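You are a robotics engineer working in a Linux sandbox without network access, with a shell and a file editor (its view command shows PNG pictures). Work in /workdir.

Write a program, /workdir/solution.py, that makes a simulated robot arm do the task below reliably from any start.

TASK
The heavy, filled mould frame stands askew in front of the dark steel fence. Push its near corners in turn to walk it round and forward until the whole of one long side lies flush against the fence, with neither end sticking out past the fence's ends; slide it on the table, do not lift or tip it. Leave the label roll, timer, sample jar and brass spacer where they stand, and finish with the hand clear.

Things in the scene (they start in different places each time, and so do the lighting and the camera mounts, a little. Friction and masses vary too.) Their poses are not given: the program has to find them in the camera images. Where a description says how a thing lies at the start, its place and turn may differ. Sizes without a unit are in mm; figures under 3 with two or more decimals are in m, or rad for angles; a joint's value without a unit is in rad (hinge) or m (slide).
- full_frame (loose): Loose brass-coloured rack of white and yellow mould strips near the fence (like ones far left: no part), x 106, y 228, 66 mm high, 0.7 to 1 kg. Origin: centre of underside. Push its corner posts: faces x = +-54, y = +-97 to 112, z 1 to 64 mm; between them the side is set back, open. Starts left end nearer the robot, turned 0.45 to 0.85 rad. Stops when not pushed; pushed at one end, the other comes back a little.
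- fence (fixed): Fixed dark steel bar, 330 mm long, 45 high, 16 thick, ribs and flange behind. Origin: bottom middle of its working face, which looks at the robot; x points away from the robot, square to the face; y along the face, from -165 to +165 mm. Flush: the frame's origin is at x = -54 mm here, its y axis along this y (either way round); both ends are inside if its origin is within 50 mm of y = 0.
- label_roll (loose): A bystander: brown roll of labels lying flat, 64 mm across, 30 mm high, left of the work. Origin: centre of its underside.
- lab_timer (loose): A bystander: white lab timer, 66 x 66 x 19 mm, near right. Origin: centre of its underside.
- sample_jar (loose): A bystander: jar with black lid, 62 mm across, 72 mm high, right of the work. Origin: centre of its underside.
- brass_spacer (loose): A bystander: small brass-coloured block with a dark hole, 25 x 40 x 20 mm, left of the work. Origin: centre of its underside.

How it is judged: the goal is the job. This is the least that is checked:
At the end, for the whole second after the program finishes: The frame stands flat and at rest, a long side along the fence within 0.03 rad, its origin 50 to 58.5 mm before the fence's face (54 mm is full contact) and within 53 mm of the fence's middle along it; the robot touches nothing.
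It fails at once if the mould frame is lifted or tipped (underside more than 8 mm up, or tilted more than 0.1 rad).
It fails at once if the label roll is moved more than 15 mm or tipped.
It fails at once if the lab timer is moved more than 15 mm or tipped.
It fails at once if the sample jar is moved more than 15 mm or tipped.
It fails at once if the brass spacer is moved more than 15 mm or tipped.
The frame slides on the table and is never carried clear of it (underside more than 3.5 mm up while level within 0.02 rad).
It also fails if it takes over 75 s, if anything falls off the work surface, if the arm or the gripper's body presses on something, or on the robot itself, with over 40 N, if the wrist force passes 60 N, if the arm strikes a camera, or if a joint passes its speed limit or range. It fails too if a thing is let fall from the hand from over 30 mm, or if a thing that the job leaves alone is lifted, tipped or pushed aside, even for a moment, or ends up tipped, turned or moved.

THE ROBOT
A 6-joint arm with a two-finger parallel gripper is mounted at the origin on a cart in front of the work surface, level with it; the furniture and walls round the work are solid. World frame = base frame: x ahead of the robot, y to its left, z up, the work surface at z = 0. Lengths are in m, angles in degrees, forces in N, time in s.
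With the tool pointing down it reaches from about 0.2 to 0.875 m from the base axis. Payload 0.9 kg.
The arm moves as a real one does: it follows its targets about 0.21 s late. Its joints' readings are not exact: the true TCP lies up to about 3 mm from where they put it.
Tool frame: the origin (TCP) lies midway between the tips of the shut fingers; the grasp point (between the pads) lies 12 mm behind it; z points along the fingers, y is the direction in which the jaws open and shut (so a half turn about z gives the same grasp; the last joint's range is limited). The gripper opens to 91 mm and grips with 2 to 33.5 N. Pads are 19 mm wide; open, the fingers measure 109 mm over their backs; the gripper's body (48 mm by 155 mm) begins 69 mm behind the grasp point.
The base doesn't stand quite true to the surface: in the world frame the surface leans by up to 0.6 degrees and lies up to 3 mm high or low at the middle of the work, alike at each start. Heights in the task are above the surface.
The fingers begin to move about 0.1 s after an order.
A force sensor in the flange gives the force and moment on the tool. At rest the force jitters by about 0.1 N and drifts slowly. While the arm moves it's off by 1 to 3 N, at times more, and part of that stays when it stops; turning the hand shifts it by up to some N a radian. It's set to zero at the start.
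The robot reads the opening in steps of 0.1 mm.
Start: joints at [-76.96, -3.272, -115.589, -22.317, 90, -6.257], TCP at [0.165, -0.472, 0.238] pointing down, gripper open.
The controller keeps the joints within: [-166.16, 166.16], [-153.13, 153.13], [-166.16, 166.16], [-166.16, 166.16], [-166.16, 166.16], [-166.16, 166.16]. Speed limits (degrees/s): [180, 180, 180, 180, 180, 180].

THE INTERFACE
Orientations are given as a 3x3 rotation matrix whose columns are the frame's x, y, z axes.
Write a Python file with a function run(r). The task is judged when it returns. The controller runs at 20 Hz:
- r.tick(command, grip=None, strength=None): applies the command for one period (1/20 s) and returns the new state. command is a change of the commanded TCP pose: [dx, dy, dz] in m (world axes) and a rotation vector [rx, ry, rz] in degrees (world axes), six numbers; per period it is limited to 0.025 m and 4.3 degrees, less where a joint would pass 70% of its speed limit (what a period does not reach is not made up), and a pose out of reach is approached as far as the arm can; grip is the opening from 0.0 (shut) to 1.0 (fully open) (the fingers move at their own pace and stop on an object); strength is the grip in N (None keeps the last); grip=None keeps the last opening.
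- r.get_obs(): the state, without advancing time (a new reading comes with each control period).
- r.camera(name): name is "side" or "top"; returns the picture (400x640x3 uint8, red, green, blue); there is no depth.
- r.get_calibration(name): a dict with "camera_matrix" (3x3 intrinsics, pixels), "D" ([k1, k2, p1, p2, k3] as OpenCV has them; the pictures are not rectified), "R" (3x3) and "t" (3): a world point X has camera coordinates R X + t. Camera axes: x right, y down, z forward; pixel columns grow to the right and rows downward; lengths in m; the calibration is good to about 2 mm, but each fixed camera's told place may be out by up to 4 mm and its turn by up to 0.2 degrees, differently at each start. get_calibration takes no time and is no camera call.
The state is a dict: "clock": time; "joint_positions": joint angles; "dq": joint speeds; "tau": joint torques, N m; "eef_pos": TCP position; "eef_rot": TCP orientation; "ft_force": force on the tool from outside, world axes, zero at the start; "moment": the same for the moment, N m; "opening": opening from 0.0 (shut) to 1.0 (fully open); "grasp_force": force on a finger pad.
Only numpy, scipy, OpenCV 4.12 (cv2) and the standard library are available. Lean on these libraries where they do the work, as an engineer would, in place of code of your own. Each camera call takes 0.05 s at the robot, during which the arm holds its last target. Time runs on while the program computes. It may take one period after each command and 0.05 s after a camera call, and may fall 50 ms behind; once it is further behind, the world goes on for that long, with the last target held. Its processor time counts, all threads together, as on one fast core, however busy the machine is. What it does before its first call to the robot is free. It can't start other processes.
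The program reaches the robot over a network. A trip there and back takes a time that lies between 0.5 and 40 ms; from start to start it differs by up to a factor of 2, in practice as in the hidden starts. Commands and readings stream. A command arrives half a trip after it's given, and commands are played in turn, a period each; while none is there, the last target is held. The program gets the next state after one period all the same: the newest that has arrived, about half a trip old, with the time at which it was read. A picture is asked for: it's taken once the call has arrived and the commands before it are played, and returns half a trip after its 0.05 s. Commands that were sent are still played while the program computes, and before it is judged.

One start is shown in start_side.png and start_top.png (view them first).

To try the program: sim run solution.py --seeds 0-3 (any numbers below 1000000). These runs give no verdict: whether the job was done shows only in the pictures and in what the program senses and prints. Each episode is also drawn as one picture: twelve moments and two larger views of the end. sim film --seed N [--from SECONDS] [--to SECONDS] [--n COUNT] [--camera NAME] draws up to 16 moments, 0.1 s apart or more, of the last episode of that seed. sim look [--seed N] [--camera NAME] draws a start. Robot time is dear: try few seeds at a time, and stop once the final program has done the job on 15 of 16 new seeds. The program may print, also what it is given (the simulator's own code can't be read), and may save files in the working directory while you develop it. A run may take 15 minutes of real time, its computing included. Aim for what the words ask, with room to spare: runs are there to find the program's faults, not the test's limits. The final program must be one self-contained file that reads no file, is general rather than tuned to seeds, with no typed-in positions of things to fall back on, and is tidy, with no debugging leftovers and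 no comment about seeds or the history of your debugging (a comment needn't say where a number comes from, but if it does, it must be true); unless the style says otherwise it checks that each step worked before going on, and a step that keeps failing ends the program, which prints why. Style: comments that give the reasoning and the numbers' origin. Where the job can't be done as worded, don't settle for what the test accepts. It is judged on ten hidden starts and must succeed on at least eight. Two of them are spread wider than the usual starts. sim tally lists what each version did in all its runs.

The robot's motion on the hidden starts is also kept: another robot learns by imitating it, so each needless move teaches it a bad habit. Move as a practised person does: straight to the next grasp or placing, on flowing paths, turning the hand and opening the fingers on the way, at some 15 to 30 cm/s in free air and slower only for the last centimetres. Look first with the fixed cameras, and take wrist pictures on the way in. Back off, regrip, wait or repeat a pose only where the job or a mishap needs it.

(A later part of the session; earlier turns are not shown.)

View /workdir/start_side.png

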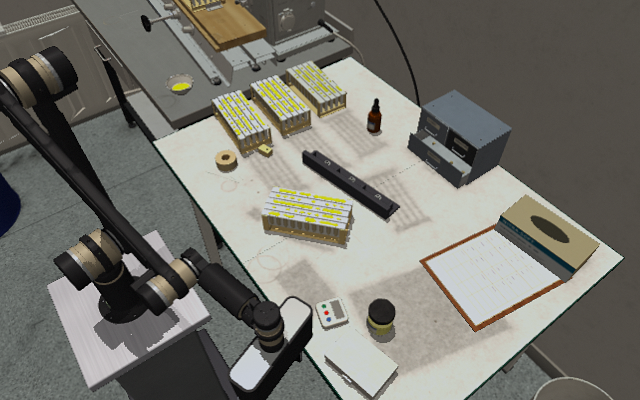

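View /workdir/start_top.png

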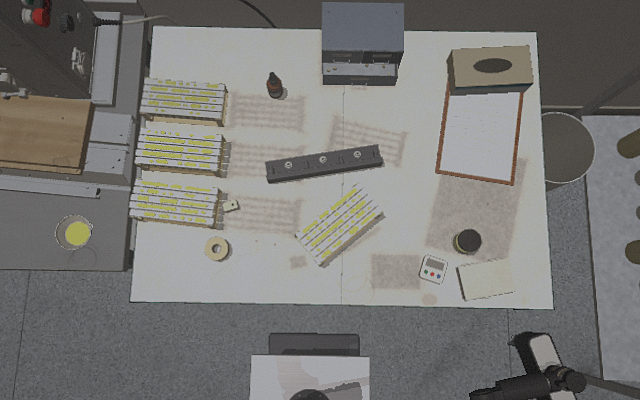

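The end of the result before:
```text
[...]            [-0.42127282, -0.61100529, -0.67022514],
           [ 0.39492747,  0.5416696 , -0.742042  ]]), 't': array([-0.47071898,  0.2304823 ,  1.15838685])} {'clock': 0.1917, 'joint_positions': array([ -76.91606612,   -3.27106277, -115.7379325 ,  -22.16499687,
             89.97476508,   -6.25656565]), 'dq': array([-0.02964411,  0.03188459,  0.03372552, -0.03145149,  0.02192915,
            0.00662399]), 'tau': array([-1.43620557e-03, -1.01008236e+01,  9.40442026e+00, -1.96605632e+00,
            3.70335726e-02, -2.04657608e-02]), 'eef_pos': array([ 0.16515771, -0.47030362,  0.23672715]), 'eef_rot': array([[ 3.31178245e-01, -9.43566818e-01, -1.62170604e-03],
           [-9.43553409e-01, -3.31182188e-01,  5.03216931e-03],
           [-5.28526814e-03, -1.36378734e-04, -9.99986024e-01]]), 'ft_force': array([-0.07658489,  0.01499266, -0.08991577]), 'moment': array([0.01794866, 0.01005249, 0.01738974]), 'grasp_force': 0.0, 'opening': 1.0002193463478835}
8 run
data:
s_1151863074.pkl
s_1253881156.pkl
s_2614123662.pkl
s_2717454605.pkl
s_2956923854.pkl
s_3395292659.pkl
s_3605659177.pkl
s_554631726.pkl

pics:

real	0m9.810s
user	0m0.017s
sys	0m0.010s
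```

```bash
cd /workdir; i=0; for k in 554631726 1253881156 2717454605 1151863074 3605659177 2956923854 2614123662 3395292659; do mv data/s_$k.pkl data/seed$i.pkl; i=$((i+1)); done
cat > v.py <<'E'
import pickle,cv2,numpy as np
D=[pickle.load(open(f'data/seed{i}.pkl','rb')) for i in range(8)]
t=[cv2.resize(d['top'][0][100:320,180:500],None,fx=1.5,fy=1.5,interpolation=cv2.INTER_CUBIC) for d in D]
cv2.imwrite('a.png',np.vstack([np.hstack(t[:4]),np.hstack(t[4:])])[...,::-1])
z=lambda a:cv2.resize(a,None,fx=6,fy=6,interpolation=cv2.INTER_NEAREST)
cv2.imwrite('b.png',np.hstack([z(D[0]['top'][0][130:290,250:410]),z(D[0]['side'][0][120:280,250:410])])[...,::-1])
print(np.abs(D[0]['top'][0].astype(int)-D[0]['top2']).mean())
E
python3 v.py
```

View /workdir/a.png

View /workdir/b.png

```text
2.2090677083333334
```

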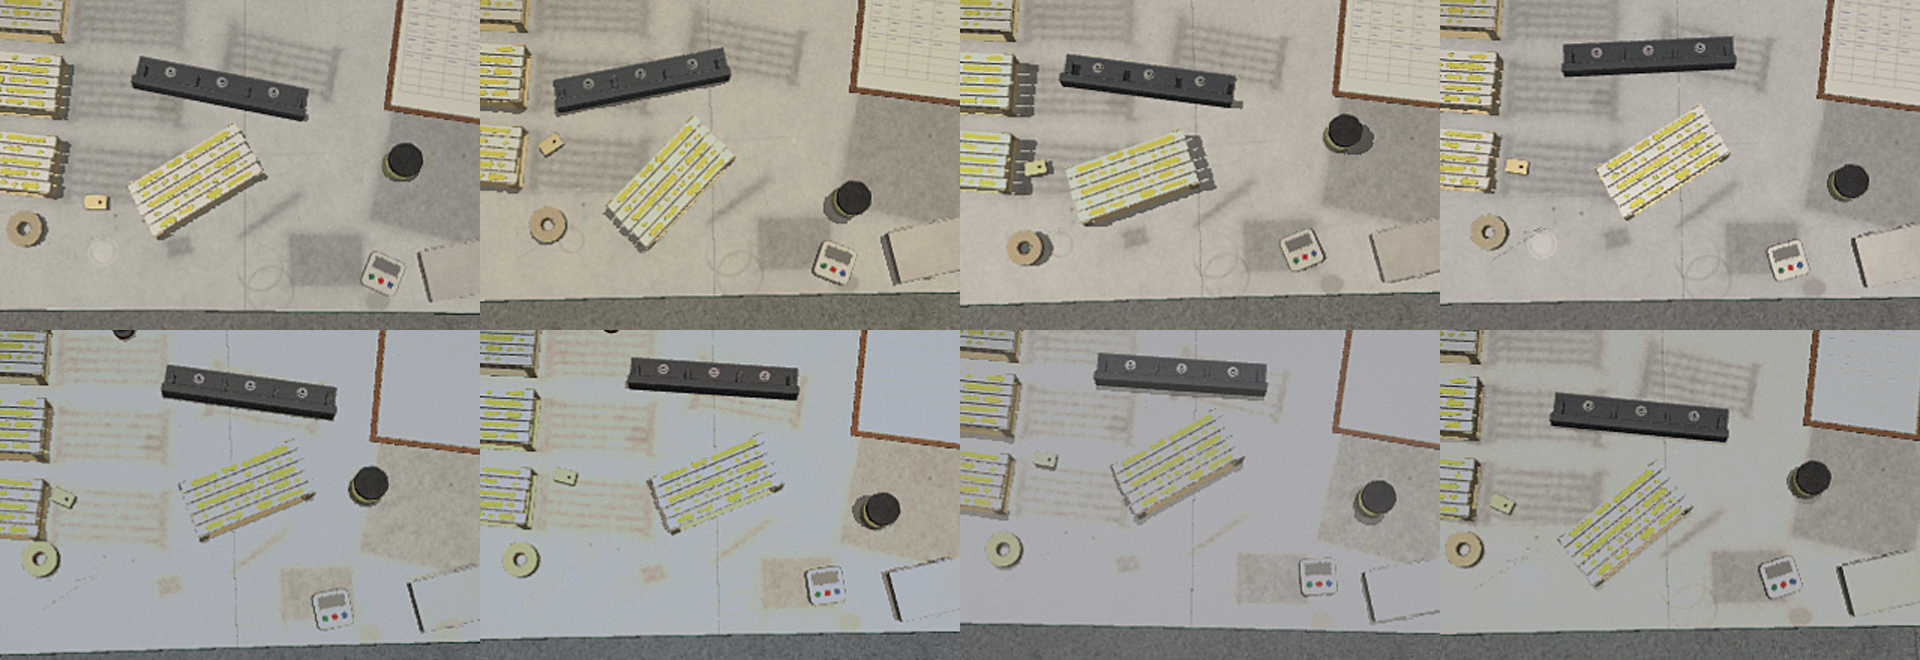

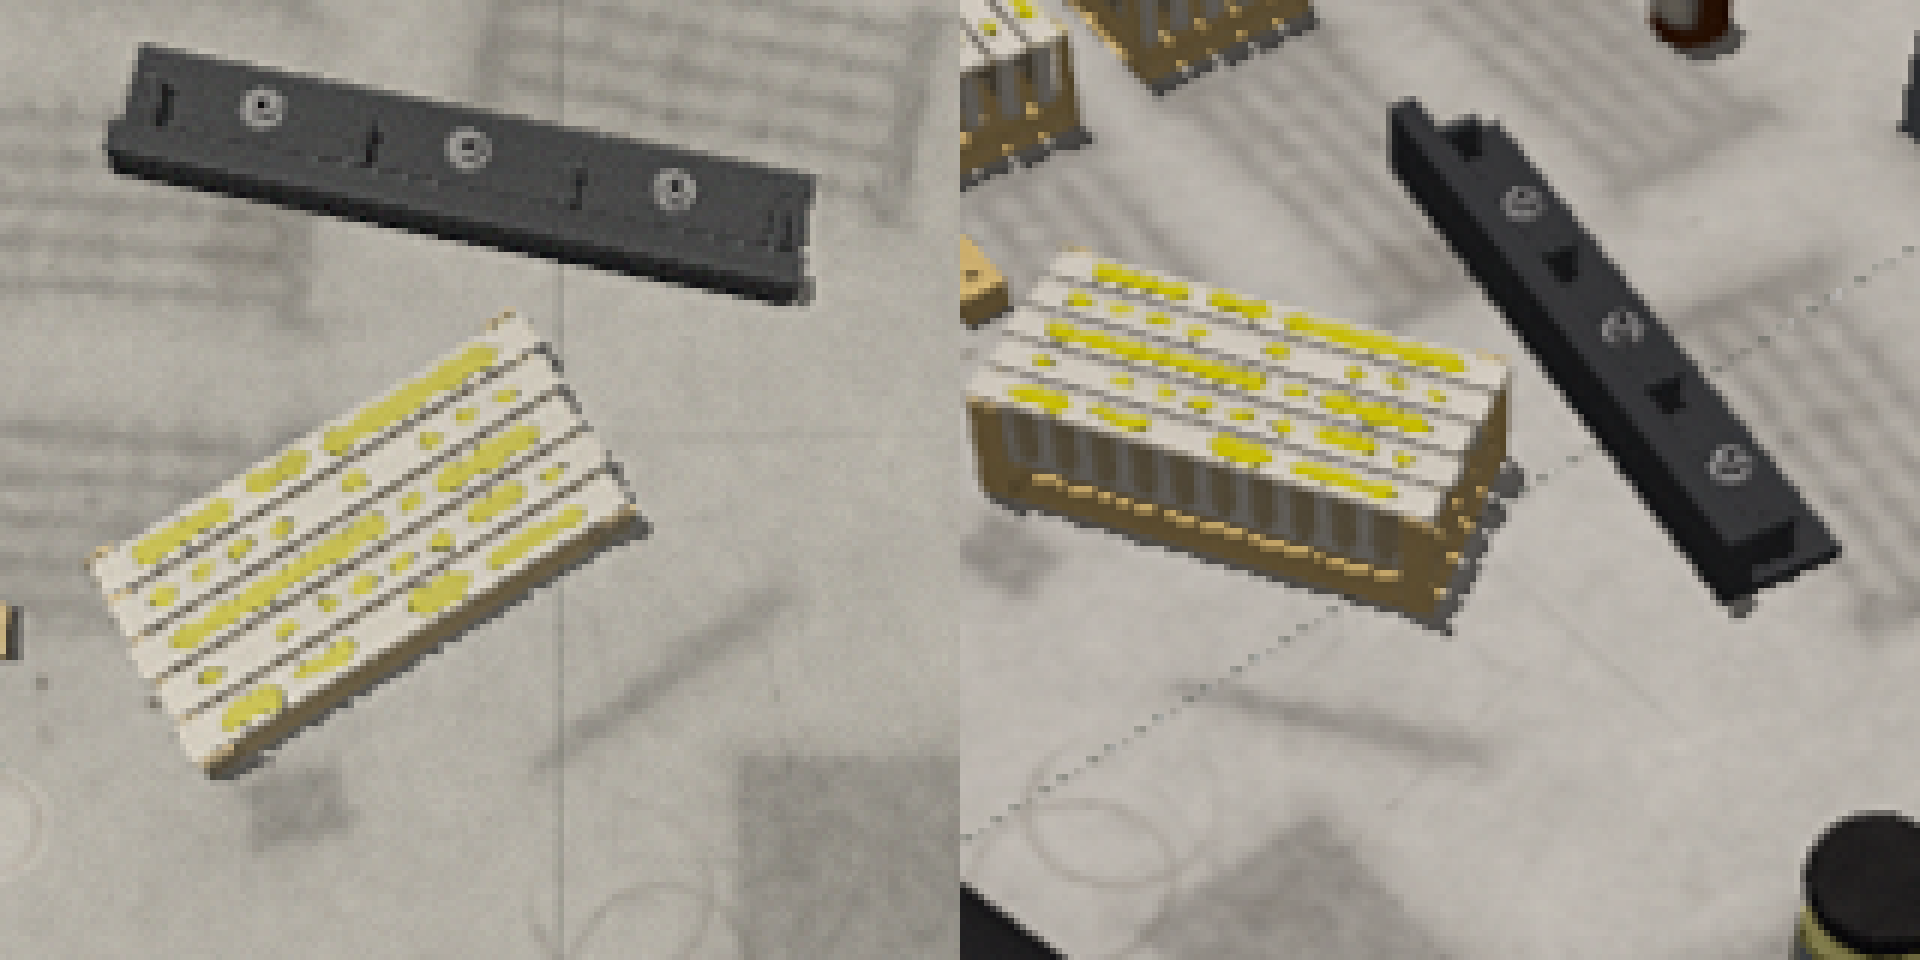

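```bash
cd /workdir; cat > u.py <<'E'
import pickle,cv2,numpy as np
D=[pickle.load(open(f'data/seed{i}.pkl','rb')) for i in range(8)]
def proj(c,P):
    X=P@c['R'].T+c['t'];u=X[...,:2]/X[...,2:];r=(u**2).sum(-1,keepdims=True)
    u=u*(1+c['D'][0]*r);K=c['camera_matrix'];return u*K[0,0]+K[:2,2]
def ortho(im,c,pose,z,hx,hy,res):
    a=np.arange(hx,-hx,-res);b=np.arange(hy,-hy,-res);A,B=np.meshgrid(a,b,indexing='ij')
    x,y,t=pose;P=np.stack([x+A*np.cos(t)-B*np.sin(t),y+A*np.sin(t)+B*np.cos(t),0*A+z],-1)
    return cv2.remap(im,proj(c,P).astype(np.float32),None,cv2.INTER_CUBIC)
E
cat > v.py <<'E'
from u import *
rows=[]
for n in('top','side'):
  t=[ortho(*d[n],(.5,0,0),.066,.25,.3,.00125) for d in D]
  rows+=[np.hstack(t[:4]),np.hstack(t[4:])]
cv2.imwrite('a.png',np.vstack([rows[0],rows[2],rows[1],rows[3]])[...,::-1])
for d in D[:1]:
  for n in('top','side'):print(-d[n][1]['R'].T@d[n][1]['t'])
E
python3 v.py
```

View /workdir/a.png

```text
[ 0.30379916 -0.02597436  1.43399503]
[ 0.02163587 -0.73827392  1.02725079]
```

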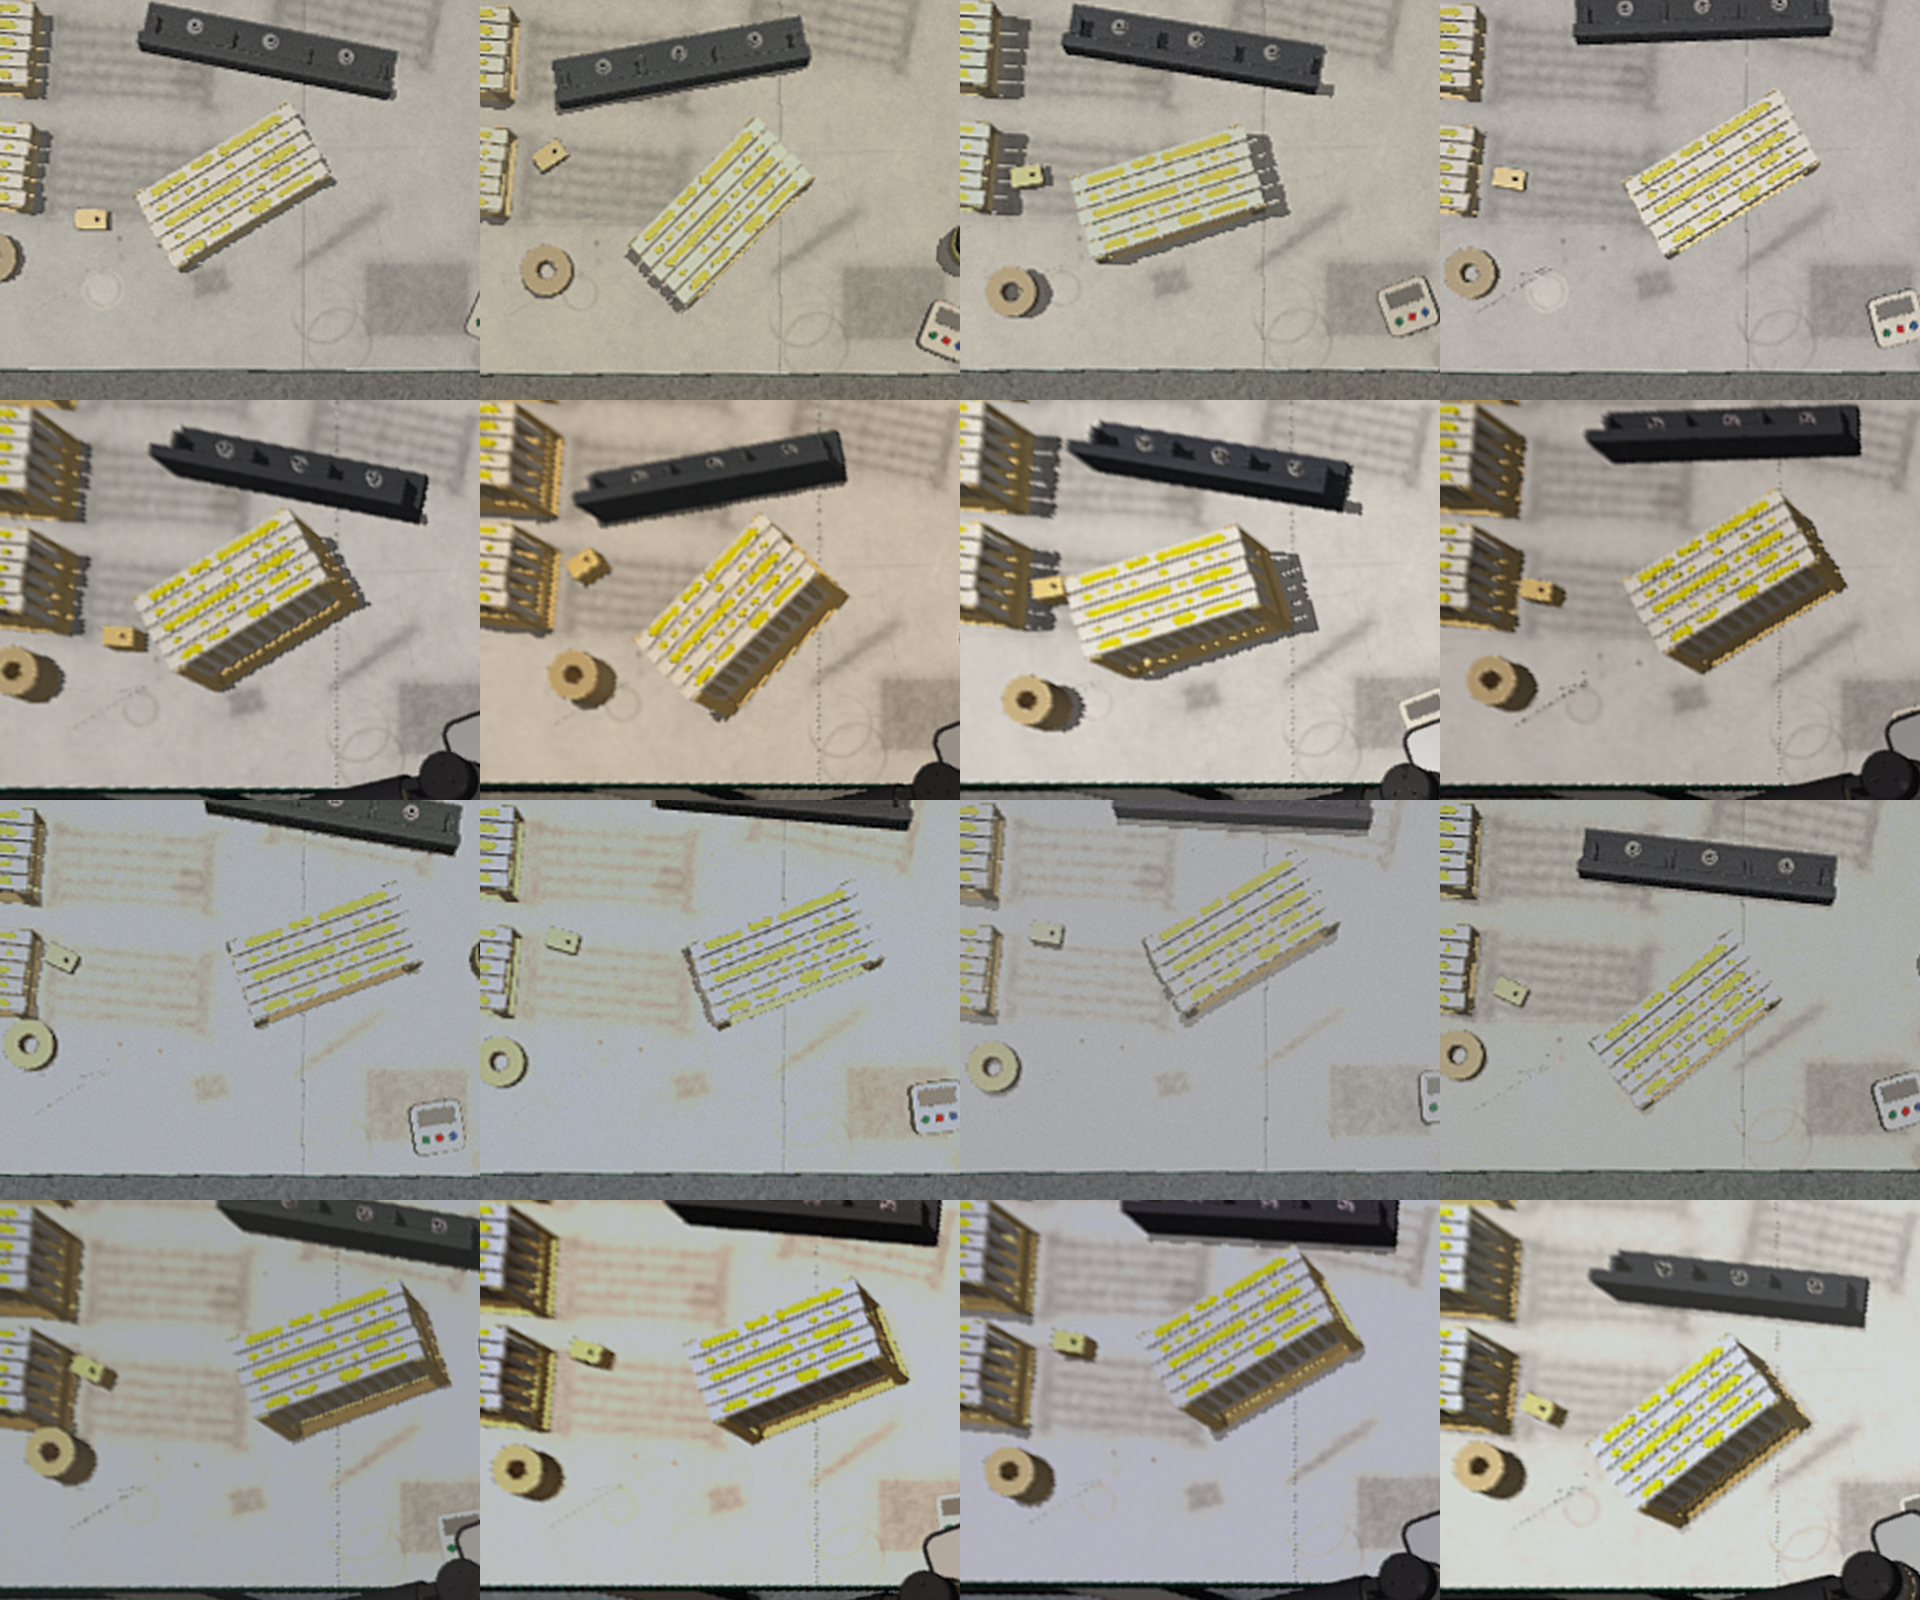

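```bash
cd /workdir; cat > t.py <<'E'
from u import *
from scipy.optimize import minimize
def yel(im):
    f=im.astype(np.float32); w=np.median(f[130:290,200:450].reshape(-1,3),0); f=f/w
    return (np.minimum(f[...,0],f[...,1])-f[...,2])/(f[...,1]+.1)
# rough from the montage
g=[(234,185,-.56),(240,212,-.82),(210,192,-.33),(280,172,-.57),(325,150,-.37),(300,150,-.4),(280,130,-.5),(245,218,-.68)]
P=[np.array([.75-v*.00125,.3-u*.00125,t]) for u,v,t in g]
Y=[yel(d['top'][0]) for d in D]
o=lambda i,p,s=0:(lambda a:cv2.GaussianBlur(a,(0,0),s) if s else a)(ortho(Y[i],D[i]['top'][1],p,.066,.052,.108,.001))
ncc=lambda a,b:np.corrcoef(a.ravel(),b.ravel())[0,1]
T=o(0,P[0])
for it,s in enumerate((3,0,0)):
  Ts=cv2.GaussianBlur(T,(0,0),s) if s else T
  for i in range(8):
    sc=np.array([.001,.001,.01])
    r=minimize(lambda q:-ncc(o(i,P[i]+q*sc,s),Ts),np.zeros(3),method='Powell');P[i]=P[i]+r.x*sc;print(i,P[i],r.fun)
  T=np.mean([o(i,P[i])/o(i,P[i]).std() for i in range(8)],0)
pickle.dump(P,open('P.pkl','wb'))
A=np.mean([ortho(D[i]['top'][0],D[i]['top'][1],P[i],.066,.075,.135,.00025) for i in range(4)],0)
B=np.mean([ortho(Y[i],D[i]['top'][1],P[i],.066,.075,.135,.00025) for i in range(8)],0)
B=np.repeat(np.clip(B/B.max()*255,0,255)[...,None],3,2)
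im=np.vstack([A,B]).astype(np.uint8)[...,::-1].copy()
for k in(0,600):cv2.rectangle(im,(540-456,k+300-212),(540+456,k+300+212),(0,0,255),1)
cv2.imwrite('a.png',im)
t=[np.clip(ortho(Y[i],D[i]['top'][1],(.55,0,0),.02,.3,.42,.00175)*400,0,255) for i in range(8)]
cv2.imwrite('b.png',np.vstack([np.hstack(t[:4]),np.hstack(t[4:])]))
E
python3 t.py | tail -8
```

View /workdir/a.png

View /workdir/b.png

```text
0 [ 0.51875     0.00744473 -0.56004034] -0.9810832563264185
1 [ 0.48763735 -0.00388675 -0.31248265] -0.9767858499541344
2 [ 0.50952459  0.0386941  -0.79938524] -0.981536673562968
3 [ 0.53481943 -0.05402065 -0.55813674] -0.9796827614702913
4 [ 0.56059812 -0.10926314 -0.75688091] -0.9739206867313109
5 [ 0.56024844 -0.07759567 -0.44705129] -0.34984070360552766
6 [ 0.58744838 -0.05382132 -0.57379599] -0.9760771471128286
7 [ 0.47614529 -0.00912046 -0.4347887 ] -0.9655714646576536
[ WARN:0@4.259] global loadsave.cpp:1063 imwrite_ Unsupported depth image for selected encoder is fallbacked to CV_8U.
```

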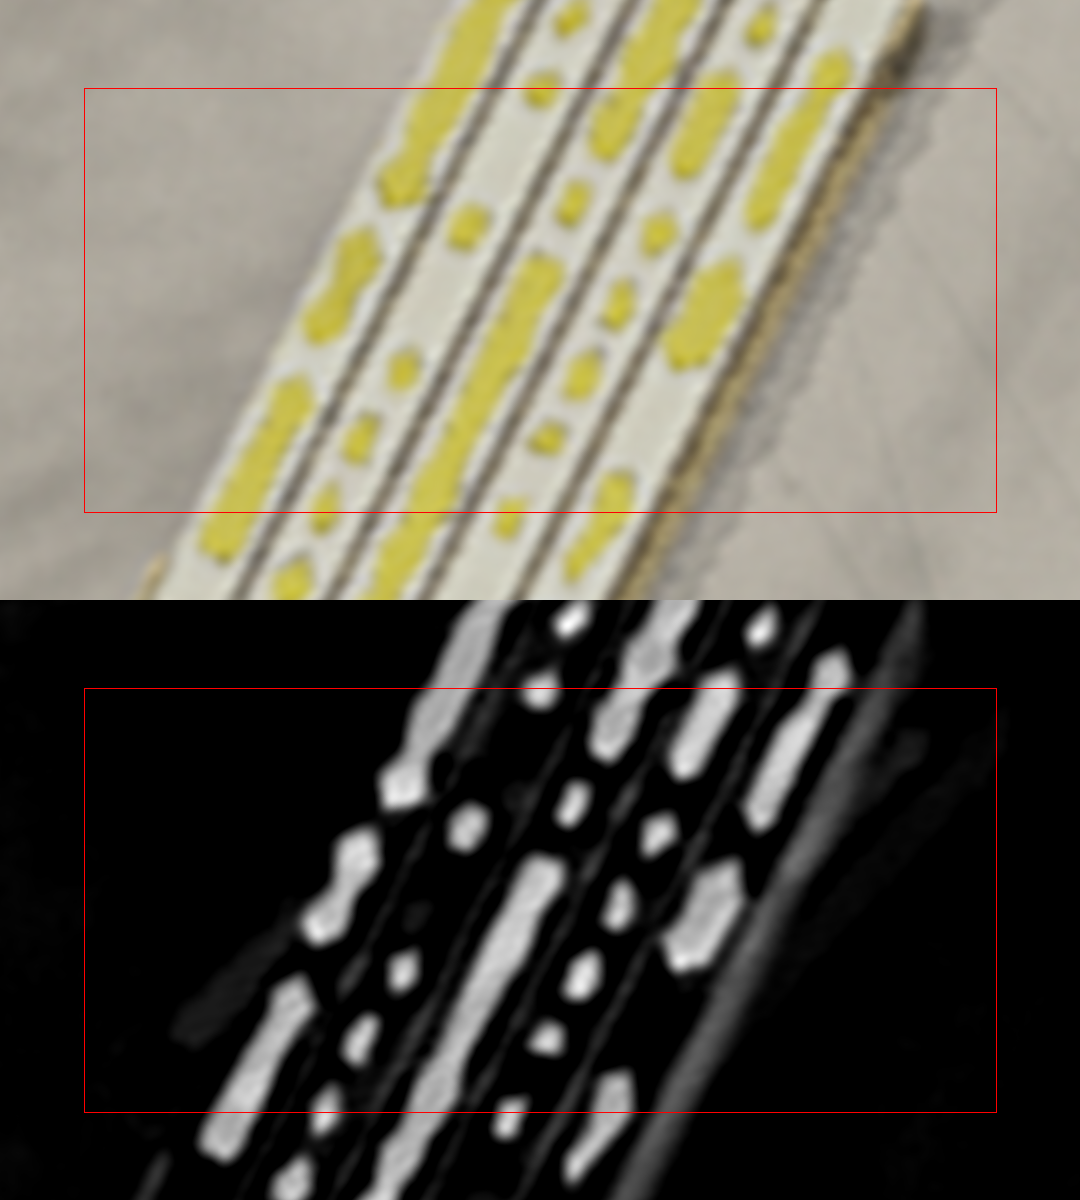

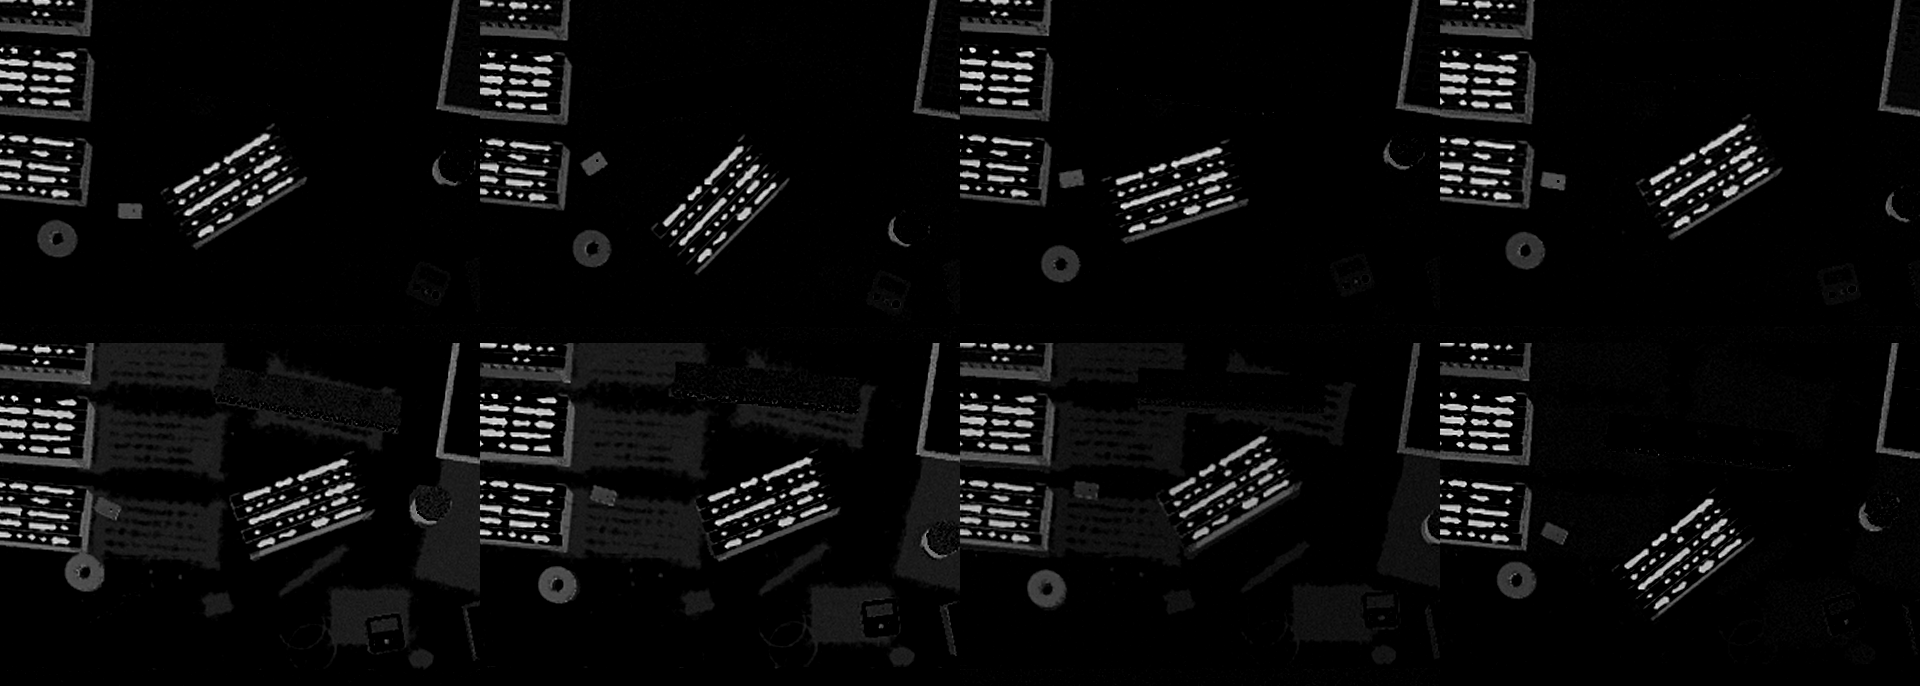

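```bash
cd /workdir; sed -i 's/.3-u\*.00125,t\]/.3-u*.00125,-t]/' t.py; python3 t.py | tail -8
```

View /workdir/a.png

```text
0 [0.51875054 0.00749373 0.55995832] -0.9902944972062381
1 [ 0.48757813 -0.00386041  0.80684319] -0.9913024531462609
2 [0.50961436 0.03867417 0.32153485] -0.9904319897527613
3 [ 0.5347819  -0.05395256  0.56215141] -0.9883411023193047
4 [ 0.56066535 -0.10923518  0.36163104] -0.9882360551359318
5 [ 0.56052727 -0.08493337  0.39379421] -0.9884125563939311
6 [ 0.58751908 -0.05373981  0.54770105] -0.9904673669671643
7 [ 0.47616564 -0.00915579  0.68421874] -0.9872989467214517
[ WARN:0@3.571] global loadsave.cpp:1063 imwrite_ Unsupported depth image for selected encoder is fallbacked to CV_8U.
```

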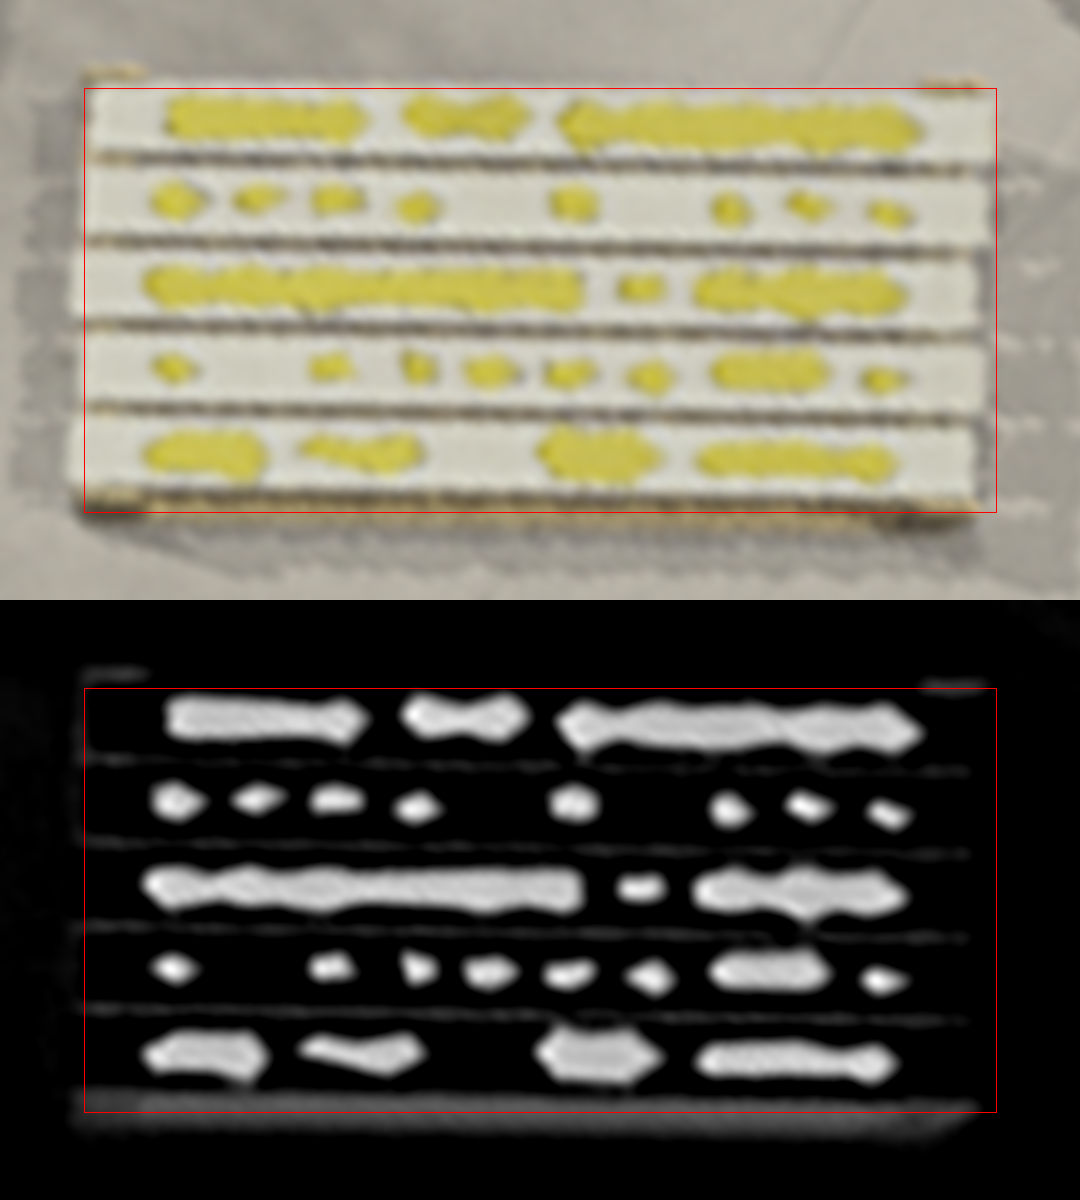

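```bash
cd /workdir; cat > t2.py <<'E'
from u import *
from scipy.optimize import minimize
def yel(im):
    f=im.astype(np.float32); w=np.median(f[130:290,200:450].reshape(-1,3),0); f=f/w
    return (np.minimum(f[...,0],f[...,1])-f[...,2])/(f[...,1]+.1)
P=pickle.load(open('P.pkl','rb'))
def comp(p,q):
    c,s=np.cos(p[2]),np.sin(p[2]);return np.array([p[0]+c*q[0]-s*q[1],p[1]+s*q[0]+c*q[1],p[2]+q[2]])
P=[comp(p,(.0026,.0023,-.0153)) for p in P]
pickle.dump(P,open('P2.pkl','wb'))
B=np.mean([ortho(yel(D[i]['top'][0]),D[i]['top'][1],P[i],.066,.06,.12,.00025) for i in range(8)],0)
A=np.mean([ortho(D[i]['top'][0],D[i]['top'][1],P[i],.066,.06,.12,.00025)[...,1] for i in range(8)],0)
for c0 in(60,270,480,690):
  pr=A[:,c0:c0+210].mean(1); print([round(60-.25*(k-20+np.argmin(pr[k-20:k+20])),2) for k in(115,198,282,365)])
print(np.percentile(B,[50,95,99]))
n,l,st,ce=cv2.connectedComponentsWithStats((B>.5*np.percentile(B,95)).astype(np.uint8))
for s,c in sorted(zip(st[1:].tolist(),ce[1:].tolist()),key=lambda a:(round((a[1][1]-240)/83),a[1][0])):
  print('(%.1f, %.1f, %.0f, %.1f),'%(60-c[1]*.25,120-c[0]*.25,s[2]*.25,s[4]/s[2]*.25))
# fence
F=[]
for d in D:
  o=ortho(d['top'][0],d['top'][1],(.7,0,0),.02,.15,.3,.001).max(2)
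  m=(o<.6*np.median(o)).astype(np.uint8);m=cv2.morphologyEx(m,cv2.MORPH_OPEN,np.ones((15,15)))
  n,l,st,ce=cv2.connectedComponentsWithStats(m);k=1+np.argmax(st[1:,4])
  (u,v),(w,h),a=cv2.minAreaRect(np.argwhere(l==k)[:,::-1].astype(np.float32))
  if w<h:a-=90
  F.append(comp((.85-v*.001,.3-u*.001,-np.radians(a)),(-.03,0,0)));print(F[-1],w,h)
pickle.dump(F,open('F.pkl','wb'))
t=[np.hstack([ortho(D[i][n][0],D[i][n][1],comp(F[i],(.03,0,0)),.0,.06,.23,.0005) for n in('top','side')]) for i in range(8)]
cv2.imwrite('a.png',(255*(np.vstack(t)/255)**.6).astype(np.uint8)[...,::-1])
E
python3 t2.py
```

View /workdir/a.png

```text
[np.float64(31.5), np.float64(10.75), np.float64(-10.25), np.float64(-31.0)]
[np.float64(31.5), np.float64(10.75), np.float64(-10.0), np.float64(-31.0)]
[np.float64(31.5), np.float64(10.75), np.float64(-10.0), np.float64(-31.0)]
[np.float64(31.5), np.float64(10.75), np.float64(-10.0), np.float64(-31.0)]
[0.00837914 0.48510931 0.52588918]
(41.6, 68.0, 50, 8.9),
(42.8, 17.2, 31, 8.4),
(41.4, -51.4, 91, 9.5),
(20.7, 89.1, 12, 6.6),
(21.8, 68.9, 11, 4.8),
(21.9, 49.1, 12, 5.3),
(20.0, 28.9, 10, 5.3),
(21.7, -10.4, 12, 6.7),
(20.6, -49.2, 10, 5.8),
(21.8, -68.8, 10, 4.8),
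(20.1, -88.9, 10, 4.5),
(-0.3, 40.7, 110, 8.8),
(0.8, -27.5, 11, 5.2),
(0.3, -67.0, 53, 9.4),
(-21.0, 89.0, 10, 4.9),
(-20.1, 49.8, 10, 5.1),
(-20.0, 27.9, 8, 5.5),
(-20.7, 10.1, 12, 5.8),
(-21.0, -9.8, 12, 5.2),
(-21.5, -30.3, 11, 5.7),
(-19.3, -60.0, 29, 8.1),
(-21.4, -87.9, 10, 4.5),
(-42.3, 80.0, 30, 8.9),
(-41.4, 40.5, 30, 6.5),
(-41.2, -17.0, 31, 10.4),
(-41.7, -66.6, 49, 7.3),
[ 0.66994392 -0.02872567 -0.19432494] 336.27801513671875 65.58759307861328
[0.65135134 0.04773912 0.17687597] 71.12871551513672 334.9902648925781
[ 0.67185341  0.01575173 -0.16352661] 337.8172912597656 65.95816040039062
[ 0.71476879 -0.02806177  0.03569914] 65.4582748413086 333.6801452636719
[ 0.72303047 -0.11386249 -0.17286061] 332.8376770019531 67.20549011230469
[ 0.74282932 -0.07835138 -0.08698921] 332.8761291503906 66.05741882324219
[ 0.73630619 -0.05170359 -0.04914074] 332.2214050292969 65.756591796875
[ 0.64837965 -0.03143862 -0.10639285] 333.44366455078125 66.33154296875
```

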